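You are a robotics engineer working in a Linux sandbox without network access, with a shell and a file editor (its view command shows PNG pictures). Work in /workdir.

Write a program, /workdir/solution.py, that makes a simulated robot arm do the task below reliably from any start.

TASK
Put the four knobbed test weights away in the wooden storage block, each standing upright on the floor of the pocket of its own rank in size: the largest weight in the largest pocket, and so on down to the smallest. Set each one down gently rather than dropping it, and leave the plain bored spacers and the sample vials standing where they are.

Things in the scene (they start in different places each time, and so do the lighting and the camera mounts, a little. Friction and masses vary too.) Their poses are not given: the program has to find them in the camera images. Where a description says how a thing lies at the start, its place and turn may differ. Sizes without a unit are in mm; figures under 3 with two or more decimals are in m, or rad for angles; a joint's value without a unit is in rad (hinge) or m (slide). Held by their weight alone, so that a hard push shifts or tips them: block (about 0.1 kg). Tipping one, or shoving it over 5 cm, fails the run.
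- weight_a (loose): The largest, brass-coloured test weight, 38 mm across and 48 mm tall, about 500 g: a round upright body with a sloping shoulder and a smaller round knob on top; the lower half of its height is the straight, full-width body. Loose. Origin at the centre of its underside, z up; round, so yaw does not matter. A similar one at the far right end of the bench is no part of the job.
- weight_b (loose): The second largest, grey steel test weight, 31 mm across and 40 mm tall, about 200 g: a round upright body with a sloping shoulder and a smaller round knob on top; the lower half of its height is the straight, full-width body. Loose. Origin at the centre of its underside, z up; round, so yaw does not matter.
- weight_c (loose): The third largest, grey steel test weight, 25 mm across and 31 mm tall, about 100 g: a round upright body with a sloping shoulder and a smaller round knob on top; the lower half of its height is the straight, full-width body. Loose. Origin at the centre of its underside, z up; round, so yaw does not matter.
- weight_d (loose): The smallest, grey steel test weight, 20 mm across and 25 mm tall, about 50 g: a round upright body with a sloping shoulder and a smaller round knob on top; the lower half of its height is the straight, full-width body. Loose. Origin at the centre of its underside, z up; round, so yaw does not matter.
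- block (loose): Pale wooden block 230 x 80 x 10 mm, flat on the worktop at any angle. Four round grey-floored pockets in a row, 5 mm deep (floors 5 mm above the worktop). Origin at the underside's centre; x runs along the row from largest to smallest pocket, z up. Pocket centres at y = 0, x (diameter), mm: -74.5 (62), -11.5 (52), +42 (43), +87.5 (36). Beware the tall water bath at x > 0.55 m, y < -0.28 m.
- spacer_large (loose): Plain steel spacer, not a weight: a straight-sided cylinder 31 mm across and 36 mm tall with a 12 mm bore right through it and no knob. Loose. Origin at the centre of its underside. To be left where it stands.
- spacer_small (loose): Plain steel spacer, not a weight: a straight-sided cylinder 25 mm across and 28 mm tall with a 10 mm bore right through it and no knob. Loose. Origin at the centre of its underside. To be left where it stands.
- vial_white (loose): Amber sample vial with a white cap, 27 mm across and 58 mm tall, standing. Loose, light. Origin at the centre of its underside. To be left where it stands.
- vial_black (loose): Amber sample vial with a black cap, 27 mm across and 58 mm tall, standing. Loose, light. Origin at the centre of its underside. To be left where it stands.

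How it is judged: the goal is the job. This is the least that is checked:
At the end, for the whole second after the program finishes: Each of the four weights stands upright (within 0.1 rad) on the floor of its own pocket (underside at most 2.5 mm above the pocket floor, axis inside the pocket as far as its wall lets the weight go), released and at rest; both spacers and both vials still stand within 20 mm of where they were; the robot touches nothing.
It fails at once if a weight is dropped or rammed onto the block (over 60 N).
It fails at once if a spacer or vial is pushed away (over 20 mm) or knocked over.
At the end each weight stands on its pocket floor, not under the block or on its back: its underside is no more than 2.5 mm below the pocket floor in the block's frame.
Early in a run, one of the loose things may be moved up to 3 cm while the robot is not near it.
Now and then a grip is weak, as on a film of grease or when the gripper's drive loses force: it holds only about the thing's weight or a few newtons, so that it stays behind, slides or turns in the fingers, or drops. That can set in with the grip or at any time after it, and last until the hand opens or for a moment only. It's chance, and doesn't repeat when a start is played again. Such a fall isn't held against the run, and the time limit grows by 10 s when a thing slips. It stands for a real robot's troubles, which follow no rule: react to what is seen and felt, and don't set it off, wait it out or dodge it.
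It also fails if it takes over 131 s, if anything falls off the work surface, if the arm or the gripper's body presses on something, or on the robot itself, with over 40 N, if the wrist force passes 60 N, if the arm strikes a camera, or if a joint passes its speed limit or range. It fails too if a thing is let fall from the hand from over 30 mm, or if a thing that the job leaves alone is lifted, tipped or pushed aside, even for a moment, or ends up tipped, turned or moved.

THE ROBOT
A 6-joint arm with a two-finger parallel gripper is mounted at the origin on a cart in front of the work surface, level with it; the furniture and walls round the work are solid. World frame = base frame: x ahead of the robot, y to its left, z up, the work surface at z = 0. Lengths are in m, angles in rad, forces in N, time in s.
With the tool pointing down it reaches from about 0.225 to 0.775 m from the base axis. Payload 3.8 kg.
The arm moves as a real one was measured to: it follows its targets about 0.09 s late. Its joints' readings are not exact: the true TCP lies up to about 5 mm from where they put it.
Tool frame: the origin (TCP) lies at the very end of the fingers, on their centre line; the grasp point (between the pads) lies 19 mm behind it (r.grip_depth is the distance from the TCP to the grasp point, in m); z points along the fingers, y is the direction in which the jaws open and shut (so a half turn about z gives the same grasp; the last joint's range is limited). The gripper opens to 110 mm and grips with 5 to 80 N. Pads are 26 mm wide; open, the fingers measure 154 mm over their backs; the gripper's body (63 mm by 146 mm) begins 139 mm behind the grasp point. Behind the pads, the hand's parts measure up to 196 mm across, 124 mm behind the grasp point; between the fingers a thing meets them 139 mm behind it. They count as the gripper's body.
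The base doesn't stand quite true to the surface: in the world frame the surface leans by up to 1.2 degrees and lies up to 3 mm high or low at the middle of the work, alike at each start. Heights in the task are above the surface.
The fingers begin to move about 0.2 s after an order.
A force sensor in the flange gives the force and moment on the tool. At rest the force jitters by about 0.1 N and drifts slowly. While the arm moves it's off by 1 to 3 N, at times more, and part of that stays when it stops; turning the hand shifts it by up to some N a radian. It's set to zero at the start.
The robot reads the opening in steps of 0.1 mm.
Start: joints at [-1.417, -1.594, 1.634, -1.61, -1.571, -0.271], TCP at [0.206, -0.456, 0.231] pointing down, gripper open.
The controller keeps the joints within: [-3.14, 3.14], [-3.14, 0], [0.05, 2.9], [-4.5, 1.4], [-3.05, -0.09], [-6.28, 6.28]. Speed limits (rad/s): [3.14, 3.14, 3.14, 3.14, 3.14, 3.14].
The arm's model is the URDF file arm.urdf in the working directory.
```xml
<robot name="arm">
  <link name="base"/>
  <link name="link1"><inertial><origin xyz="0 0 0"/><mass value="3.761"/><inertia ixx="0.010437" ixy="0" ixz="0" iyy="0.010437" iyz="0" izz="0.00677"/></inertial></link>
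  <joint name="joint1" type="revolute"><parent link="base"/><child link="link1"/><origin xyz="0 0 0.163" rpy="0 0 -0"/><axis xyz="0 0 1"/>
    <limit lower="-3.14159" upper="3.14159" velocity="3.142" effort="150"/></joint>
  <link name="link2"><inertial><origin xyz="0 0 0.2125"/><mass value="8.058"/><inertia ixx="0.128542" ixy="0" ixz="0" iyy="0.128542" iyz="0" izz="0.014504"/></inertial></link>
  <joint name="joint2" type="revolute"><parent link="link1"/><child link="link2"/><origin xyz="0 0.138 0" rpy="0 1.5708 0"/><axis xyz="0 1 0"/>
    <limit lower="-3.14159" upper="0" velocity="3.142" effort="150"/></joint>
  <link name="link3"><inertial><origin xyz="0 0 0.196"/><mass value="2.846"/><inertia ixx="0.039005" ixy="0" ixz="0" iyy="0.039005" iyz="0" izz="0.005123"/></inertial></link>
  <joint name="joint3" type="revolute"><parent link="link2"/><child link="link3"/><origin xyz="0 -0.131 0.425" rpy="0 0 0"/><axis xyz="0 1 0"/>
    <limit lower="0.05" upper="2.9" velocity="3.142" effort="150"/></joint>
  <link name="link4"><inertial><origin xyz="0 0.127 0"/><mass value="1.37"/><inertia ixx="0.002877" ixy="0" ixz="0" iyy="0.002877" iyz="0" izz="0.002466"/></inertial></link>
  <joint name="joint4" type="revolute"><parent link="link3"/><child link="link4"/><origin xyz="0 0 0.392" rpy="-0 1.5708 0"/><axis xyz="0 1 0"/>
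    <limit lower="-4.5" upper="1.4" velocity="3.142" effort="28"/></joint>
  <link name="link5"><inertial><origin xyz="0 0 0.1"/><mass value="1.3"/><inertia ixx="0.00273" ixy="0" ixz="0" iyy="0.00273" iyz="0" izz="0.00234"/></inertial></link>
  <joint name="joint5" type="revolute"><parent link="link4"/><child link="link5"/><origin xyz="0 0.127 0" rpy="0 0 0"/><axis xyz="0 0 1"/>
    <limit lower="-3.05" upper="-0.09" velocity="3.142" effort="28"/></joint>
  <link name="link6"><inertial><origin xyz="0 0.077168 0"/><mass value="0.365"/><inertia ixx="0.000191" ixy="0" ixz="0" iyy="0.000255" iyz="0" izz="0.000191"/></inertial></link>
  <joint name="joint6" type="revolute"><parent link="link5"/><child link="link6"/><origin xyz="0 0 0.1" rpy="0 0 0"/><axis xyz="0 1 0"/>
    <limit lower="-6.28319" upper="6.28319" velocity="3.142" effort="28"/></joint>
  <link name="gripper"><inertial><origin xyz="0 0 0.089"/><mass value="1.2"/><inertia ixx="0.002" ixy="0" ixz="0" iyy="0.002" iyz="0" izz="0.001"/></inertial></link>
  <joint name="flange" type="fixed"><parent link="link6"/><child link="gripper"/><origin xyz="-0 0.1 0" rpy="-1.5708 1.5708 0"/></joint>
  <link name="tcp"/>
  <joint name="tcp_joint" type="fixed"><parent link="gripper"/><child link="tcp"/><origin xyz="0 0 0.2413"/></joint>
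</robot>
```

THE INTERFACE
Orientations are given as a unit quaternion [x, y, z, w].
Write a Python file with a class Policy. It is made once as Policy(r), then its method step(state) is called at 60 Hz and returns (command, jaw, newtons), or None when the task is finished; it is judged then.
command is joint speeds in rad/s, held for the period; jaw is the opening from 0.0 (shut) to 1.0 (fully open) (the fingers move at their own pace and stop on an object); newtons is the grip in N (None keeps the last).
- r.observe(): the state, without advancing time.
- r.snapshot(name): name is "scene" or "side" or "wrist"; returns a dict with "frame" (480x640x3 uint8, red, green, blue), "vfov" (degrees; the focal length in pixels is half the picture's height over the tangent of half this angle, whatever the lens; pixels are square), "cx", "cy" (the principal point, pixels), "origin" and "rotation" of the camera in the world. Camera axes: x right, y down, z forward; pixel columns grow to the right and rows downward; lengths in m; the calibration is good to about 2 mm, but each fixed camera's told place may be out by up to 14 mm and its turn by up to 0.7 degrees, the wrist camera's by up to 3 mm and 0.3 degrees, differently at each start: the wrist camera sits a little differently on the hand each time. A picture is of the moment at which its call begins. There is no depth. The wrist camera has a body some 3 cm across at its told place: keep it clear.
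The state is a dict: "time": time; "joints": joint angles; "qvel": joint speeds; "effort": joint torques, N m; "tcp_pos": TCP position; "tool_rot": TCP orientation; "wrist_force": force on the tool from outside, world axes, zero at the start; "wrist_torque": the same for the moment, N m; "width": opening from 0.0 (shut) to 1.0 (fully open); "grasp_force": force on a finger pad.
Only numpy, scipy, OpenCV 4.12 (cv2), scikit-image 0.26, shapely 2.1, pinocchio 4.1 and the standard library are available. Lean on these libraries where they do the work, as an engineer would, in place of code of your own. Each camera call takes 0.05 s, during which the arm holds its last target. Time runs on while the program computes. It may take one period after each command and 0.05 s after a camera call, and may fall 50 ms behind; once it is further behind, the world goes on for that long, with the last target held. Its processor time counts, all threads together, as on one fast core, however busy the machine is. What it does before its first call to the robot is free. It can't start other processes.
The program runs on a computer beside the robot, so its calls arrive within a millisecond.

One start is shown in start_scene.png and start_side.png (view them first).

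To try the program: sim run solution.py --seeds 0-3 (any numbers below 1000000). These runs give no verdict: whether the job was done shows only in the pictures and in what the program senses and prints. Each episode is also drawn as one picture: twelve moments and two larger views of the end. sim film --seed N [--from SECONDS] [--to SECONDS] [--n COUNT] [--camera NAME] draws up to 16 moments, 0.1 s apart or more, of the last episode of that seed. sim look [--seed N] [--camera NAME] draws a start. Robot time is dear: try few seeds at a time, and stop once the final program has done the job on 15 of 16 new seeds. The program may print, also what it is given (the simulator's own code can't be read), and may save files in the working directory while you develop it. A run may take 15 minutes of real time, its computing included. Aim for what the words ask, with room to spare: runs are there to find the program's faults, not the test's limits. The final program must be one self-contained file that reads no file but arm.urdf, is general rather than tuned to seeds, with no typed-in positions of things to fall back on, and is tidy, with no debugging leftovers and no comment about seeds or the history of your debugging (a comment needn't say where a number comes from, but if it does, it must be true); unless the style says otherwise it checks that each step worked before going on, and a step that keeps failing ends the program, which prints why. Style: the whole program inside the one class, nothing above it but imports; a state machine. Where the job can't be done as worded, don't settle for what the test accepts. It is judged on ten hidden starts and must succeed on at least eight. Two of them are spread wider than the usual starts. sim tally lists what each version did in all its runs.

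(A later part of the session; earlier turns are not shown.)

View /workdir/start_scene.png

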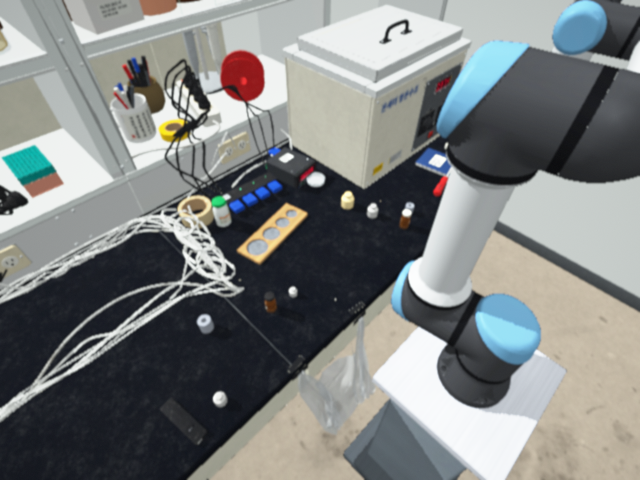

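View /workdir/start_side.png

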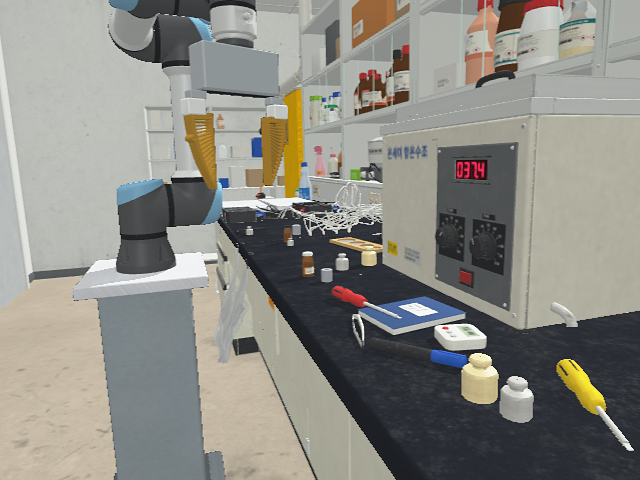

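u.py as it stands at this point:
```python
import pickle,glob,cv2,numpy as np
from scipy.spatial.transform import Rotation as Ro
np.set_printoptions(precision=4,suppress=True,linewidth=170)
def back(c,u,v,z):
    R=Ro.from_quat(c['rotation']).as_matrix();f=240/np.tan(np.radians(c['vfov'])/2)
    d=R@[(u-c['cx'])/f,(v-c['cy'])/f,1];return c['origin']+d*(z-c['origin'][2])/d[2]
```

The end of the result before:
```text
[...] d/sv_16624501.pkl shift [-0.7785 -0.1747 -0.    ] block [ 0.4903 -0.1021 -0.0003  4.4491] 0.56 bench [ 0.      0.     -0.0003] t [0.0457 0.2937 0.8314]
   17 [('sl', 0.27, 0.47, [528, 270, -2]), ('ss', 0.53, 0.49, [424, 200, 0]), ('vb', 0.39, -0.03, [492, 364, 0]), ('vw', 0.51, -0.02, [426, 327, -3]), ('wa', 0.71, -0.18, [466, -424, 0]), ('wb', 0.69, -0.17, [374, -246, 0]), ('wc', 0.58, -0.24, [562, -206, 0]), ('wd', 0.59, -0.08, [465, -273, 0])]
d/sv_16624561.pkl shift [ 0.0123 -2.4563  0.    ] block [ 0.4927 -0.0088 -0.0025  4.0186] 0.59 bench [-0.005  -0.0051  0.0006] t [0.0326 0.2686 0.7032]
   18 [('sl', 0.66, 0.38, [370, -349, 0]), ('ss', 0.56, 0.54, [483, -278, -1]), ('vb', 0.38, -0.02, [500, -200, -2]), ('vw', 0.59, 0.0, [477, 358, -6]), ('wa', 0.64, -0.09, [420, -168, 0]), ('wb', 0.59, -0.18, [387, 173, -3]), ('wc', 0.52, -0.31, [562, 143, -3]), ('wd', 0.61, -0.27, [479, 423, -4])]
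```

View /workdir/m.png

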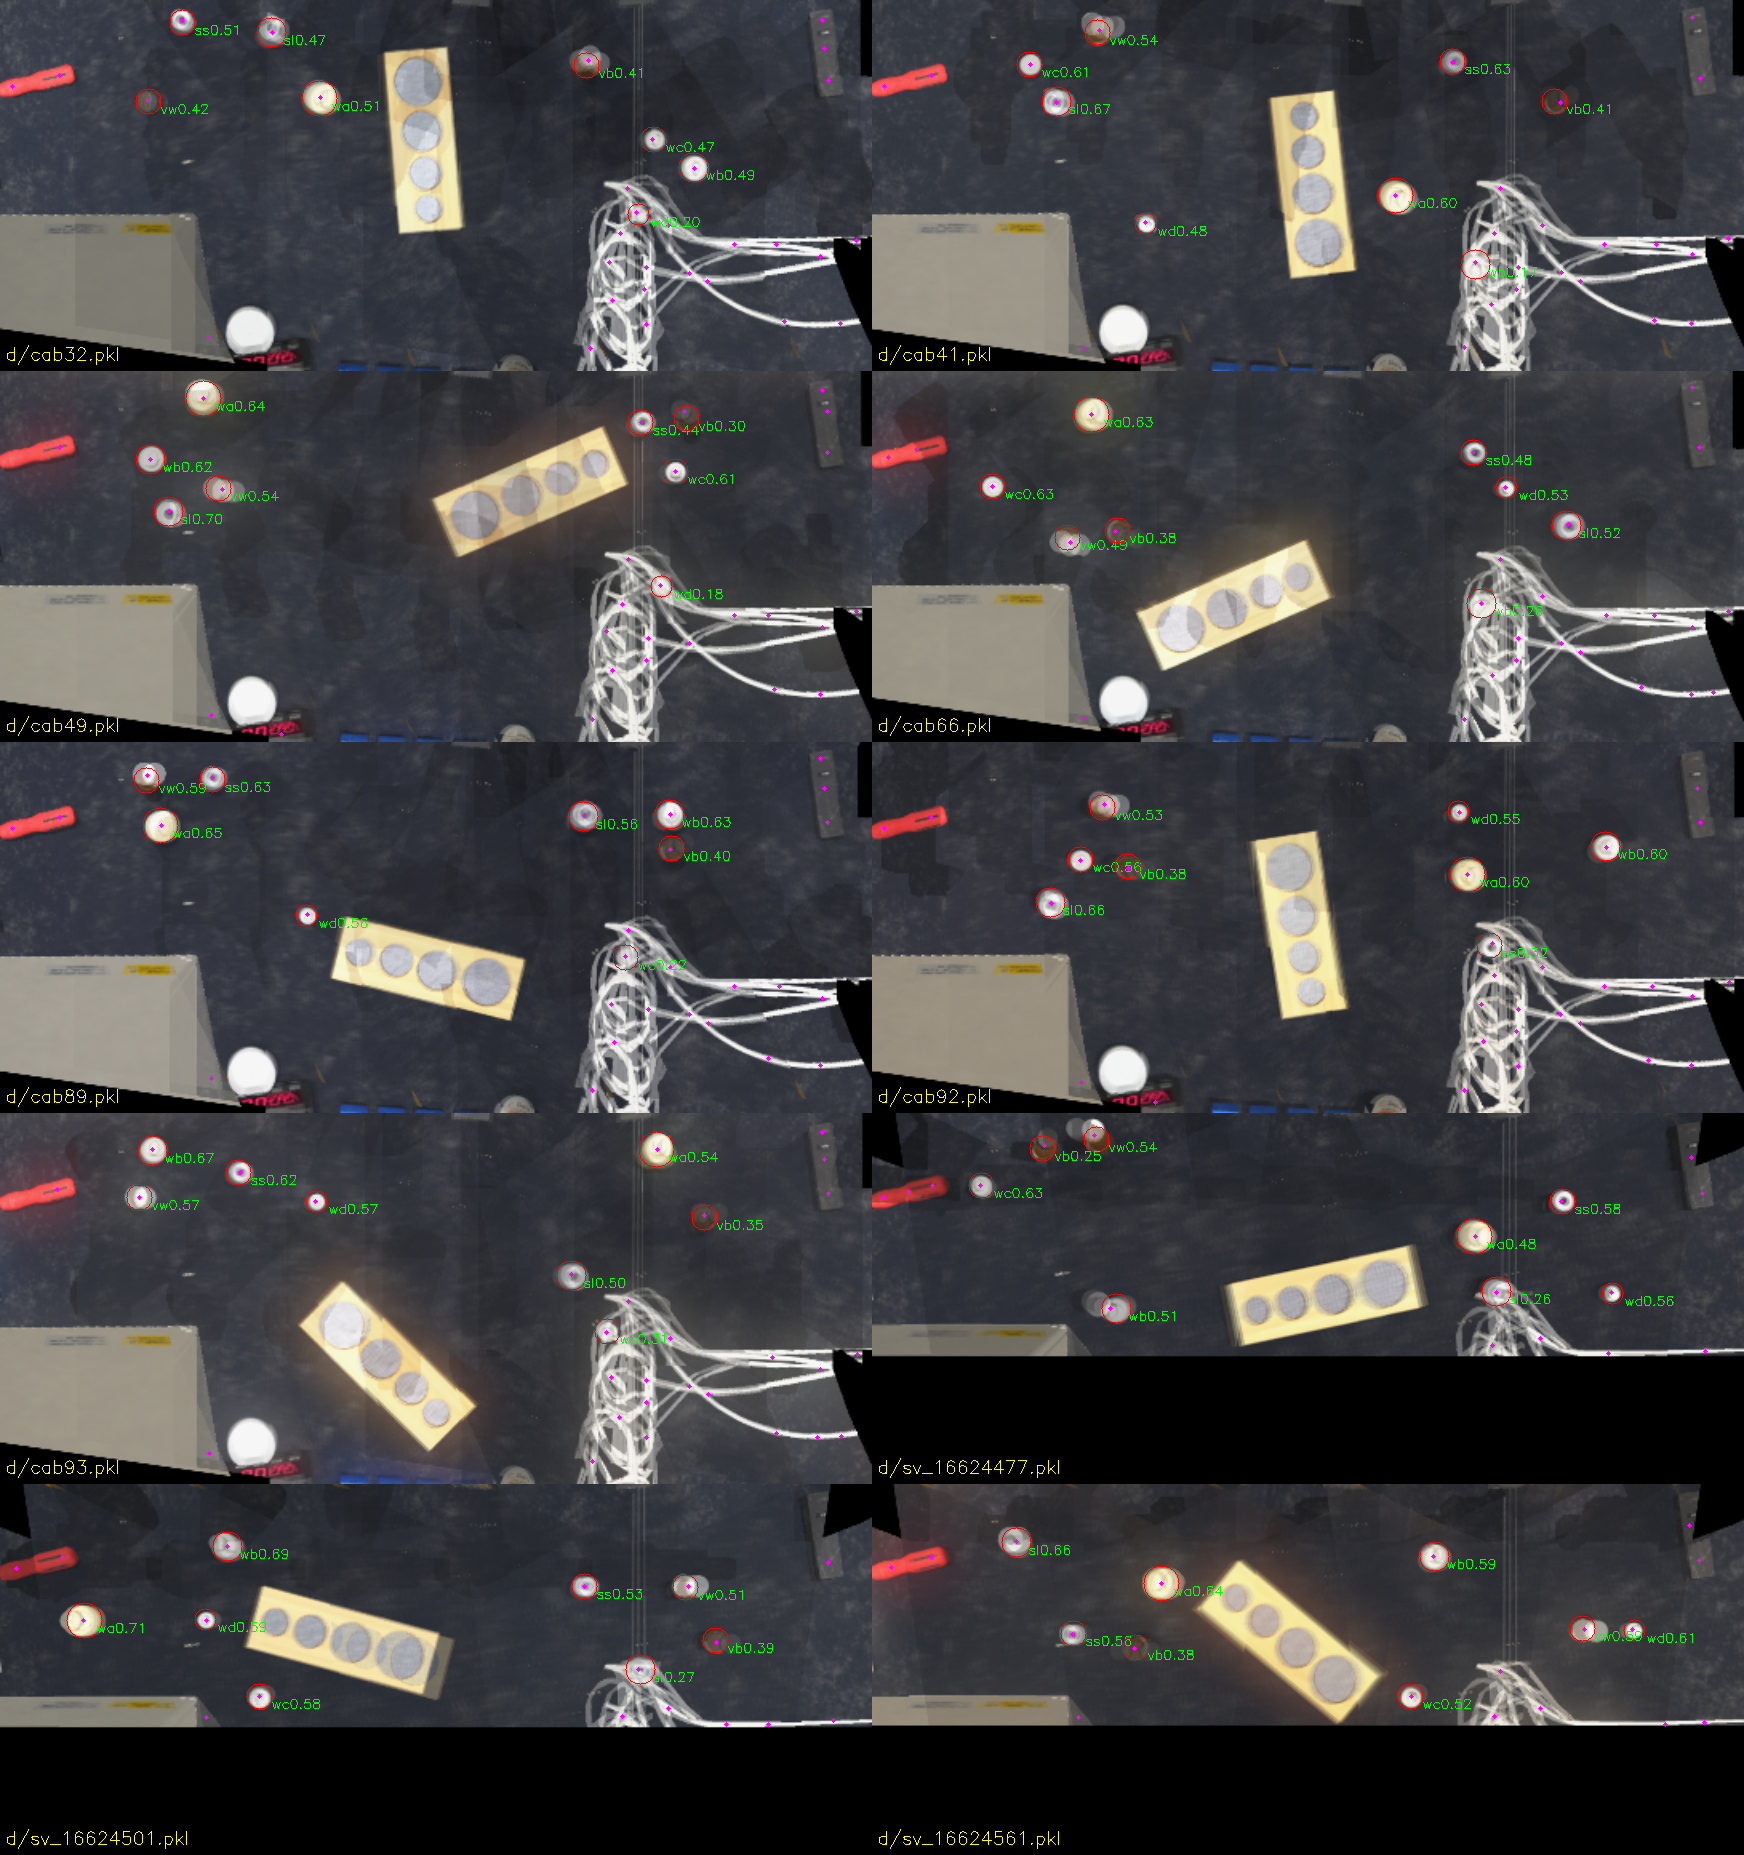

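```bash
cd /workdir; cat > wrap.txt <<'E'

import pickle, time
Base = Policy
class Policy(Base):
    def __init__(s, r):
        s.shots=[]; s.log=[]; s.prev=None
        super().__init__(r)
    def shoot(s):
        c = yield from super().shoot()
        s.shots.append(dict(c, st=s.sensed, state=s.state, name=s.name)); return c
    def touch_down(s,*a):
        ok = yield from super().touch_down(*a)
        s.say('   touch %s z=%.1f expect %.1f gap %.1f'%(ok,s.pose[2]*1e3,1e3*(s.felt(s.support_height(s.pose))+(s.held.depth if s.held else 0)),s.gap()*1e3)); return ok
    def step(s, st):
        o = super().step(st)
        s.log.append(dict(st,state=s.state,pose=s.pose))
        if s.state != s.prev:
            t=s.things.get(s.name)
            if s.prev in('survey','search'): print('   ',' '.join('%s%.2f'%(n[0]+n.split('_')[1][0],t.score) for n,t in sorted(s.things.items())),(s.camera_shift*1e3).round(1))
            if s.state not in('carry','inspect') and s.prev!='choose':
                s.say(f'  -> {s.state} {s.name} '+(f'{t.score:.2f} {t.pos.round(3)} {t.heading}' if t else '')+f' yaw/tilt {s.pose[3:].round(2)}')
            s.prev=s.state
        if o is None:
            f=f'd/run_{int(time.time()*1000)%10**8}.pkl'; pickle.dump((s.shots,s.log),open(f,'wb')); print(f)
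        return o
E
cat solution.py wrap.txt > dev.py; sim run dev.py --seeds 0-1
```

```text
seed 0: ran (58.94 s, 2.73 s of it while the program computed)
  peaks (forces smoothed over 0.04 s; joint_speed as a share of its limit): {'wrist_N': 11.29, 'joint_speed': 0.64}
  printed:
    [  0.0 s]   -> survey None  yaw/tilt [-1.15  0.  ]
        sl0.36 ss0.61 vb0.45 vw0.53 wa0.66 wb0.68 wc0.68 wd0.59 [-0.8 -0.2  0. ]
    [  7.5 s]   -> choose None  yaw/tilt [-1.57  0.  ]
    [ 13.2 s]   -> grasp weight_a 0.58 [ 0.468 -0.424  0.001] None yaw/tilt [-2.97  0.  ]
    [ 15.8 s]    touch True z=1.9 expect 1.1 gap 58.0
    [ 19.8 s]   -> set_down weight_a 0.58 [ 0.468 -0.424  0.001] None yaw/tilt [-1.83  0.  ]
    [ 23.7 s]    touch True z=11.0 expect 14.2 gap 34.5
    [ 25.3 s] weight_a stands 1.5 mm from its pocket's centre
    [ 25.3 s]   -> choose weight_a 0.54 [ 0.519 -0.019  0.005] None yaw/tilt [-1.83  0.  ]
    [ 26.5 s]   -> grasp weight_b 0.57 [ 0.375 -0.246 -0.   ] None yaw/tilt [-1.92  0.  ]
    [ 28.6 s]    touch True z=1.2 expect 0.8 gap 51.0
    [ 31.6 s]   -> set_down weight_b 0.57 [ 0.375 -0.246 -0.   ] None yaw/tilt [-1.83  0.  ]
    [ 34.8 s]    touch True z=11.4 expect 14.6 gap 27.4
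    [ 36.5 s] weight_b stands 0.4 mm from its pocket's centre
    [ 36.5 s]   -> choose weight_b 0.50 [ 0.503 -0.078  0.005] None yaw/tilt [-1.83  0.  ]
    [ 39.0 s]   -> grasp weight_c 0.65 [ 0.562 -0.207  0.   ] None yaw/tilt [-4.89  0.  ]
    [ 41.4 s]    touch True z=-0.7 expect 1.6 gap 45.0
    [ 43.7 s]   -> set_down weight_c 0.65 [ 0.562 -0.207  0.   ] None yaw/tilt [-4.98  0.  ]
    [ 46.2 s]    touch True z=12.0 expect 12.3 gap 21.1
    [ 47.8 s] weight_c stands 0.5 mm from its pocket's centre
    [ 47.8 s]   -> choose weight_c 0.44 [ 0.488 -0.131  0.005] None yaw/tilt [-4.98  0.  ]
    [ 49.0 s]   -> grasp weight_d 0.66 [ 0.467 -0.275  0.   ] None yaw/tilt [-4.01  0.  ]
    [ 51.1 s]    touch True z=0.6 expect -0.7 gap 40.0
    [ 53.6 s]   -> set_down weight_d 0.66 [ 0.467 -0.275  0.   ] None yaw/tilt [-4.98  0.  ]
    [ 55.9 s]    touch True z=12.3 expect 13.7 gap 15.7
    [ 57.5 s] weight_d stands 1.4 mm from its pocket's centre
    [ 57.5 s]   -> choose weight_d 0.47 [ 0.478 -0.174  0.005] None yaw/tilt [-4.98  0.  ]
    [ 57.5 s] all four weights stand in their pockets
    d/run_18516251.pkl
seed 1: ran (58.55 s, 1.85 s of it while the program computed)
  peaks (forces smoothed over 0.04 s; joint_speed as a share of its limit): {'wrist_N': 11.71, 'joint_speed': 0.66}
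  printed:
    [  0.0 s]   -> survey None  yaw/tilt [-1.15  0.  ]
        sl0.68 ss0.64 vb0.42 vw0.53 wa0.65 wb0.65 wc0.63 wd0.64 [-0.3 -3.   0. ]
    [  7.5 s]   -> choose None  yaw/tilt [-1.57  0.  ]
    [ 11.7 s]   -> grasp weight_a 0.77 [ 0.412 -0.186  0.001] None yaw/tilt [-2.79  0.  ]
    [ 14.5 s]    touch True z=0.3 expect 0.9 gap 58.0
    [ 17.8 s]   -> set_down weight_a 0.77 [ 0.412 -0.186  0.001] None yaw/tilt [-2.26  0.  ]
    [ 21.1 s]    touch True z=10.2 expect 10.6 gap 34.5
    [ 22.8 s] weight_a stands 0.1 mm from its pocket's centre
    [ 22.8 s]   -> choose weight_a 0.60 [0.541 0.048 0.003] None yaw/tilt [-2.26  0.  ]
    [ 23.8 s]   -> grasp weight_b 0.69 [ 0.388  0.172 -0.002] None yaw/tilt [-2.27  0.  ]
    [ 26.0 s]    touch True z=-2.2 expect -2.1 gap 51.0
    [ 28.8 s]   -> set_down weight_b 0.69 [ 0.388  0.172 -0.002] None yaw/tilt [-2.26  0.  ]
    [ 31.7 s]    touch True z=10.9 expect 10.5 gap 27.6
    [ 33.3 s] weight_b stands 1.0 mm from its pocket's centre
    [ 33.3 s]   -> choose weight_b 0.52 [ 0.501 -0.001  0.003] None yaw/tilt [-2.26  0.  ]
    [ 34.3 s]   -> grasp weight_c 0.65 [ 0.563  0.143 -0.002] None yaw/tilt [-2.27  0.  ]
    [ 36.6 s]    touch True z=-3.5 expect -2.9 gap 45.0
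    [ 39.9 s]   -> set_down weight_c 0.65 [ 0.563  0.143 -0.002] None yaw/tilt [-2.26  0.  ]
    [ 42.1 s]    touch True z=11.5 expect 9.8 gap 21.1
    [ 43.8 s] weight_c stands 0.4 mm from its pocket's centre
    [ 43.8 s]   -> choose weight_c 0.45 [ 0.467 -0.041  0.003] None yaw/tilt [-2.26  0.  ]
    [ 46.5 s]   -> grasp weight_d 0.59 [ 0.479  0.421 -0.004] None yaw/tilt [-4.54  0.  ]
    [ 48.8 s]    touch True z=-4.6 expect -5.0 gap 40.0
    [ 53.5 s]   -> set_down weight_d 0.59 [ 0.479  0.421 -0.004] None yaw/tilt [-5.23  0.  ]
    [ 55.5 s]    touch True z=11.9 expect 10.3 gap 15.6
    [ 57.1 s] weight_d stands 1.1 mm from its pocket's centre
    [ 57.1 s]   -> choose weight_d 0.40 [ 0.438 -0.079  0.003] None yaw/tilt [-5.23  0.  ]
    [ 57.2 s] all four weights stand in their pockets
    d/run_18516080.pkl
seed 0 drawn, picture: /workdir/pics/film_14_0.png
seed 1 drawn, picture: /workdir/pics/film_14_1.png
2 run
```

View /workdir/pics/film_14_0.png

```bash
cd /workdir; cat > sh.py <<'E'
from u import *
import sys
S,L=pickle.load(open(sys.argv[1],'rb'));S=eval('S['+sys.argv[2]+']')
I=[cv2.putText(c['frame'][...,::-1].copy(),'%s %s %.1f'%(c['state'],c['name'],c['st']['time']),(5,470),0,.8,(0,255,0),2) for c in S]
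I+=[I[0]*0]*(-len(I)%4);cv2.imwrite('m.png',cv2.resize(np.vstack([np.hstack(I[i:i+4]) for i in range(0,len(I),4)]),None,fx=.75,fy=.75,interpolation=3))
E
python3 sh.py d/run_18516251.pkl 8:
```

View /workdir/m.png

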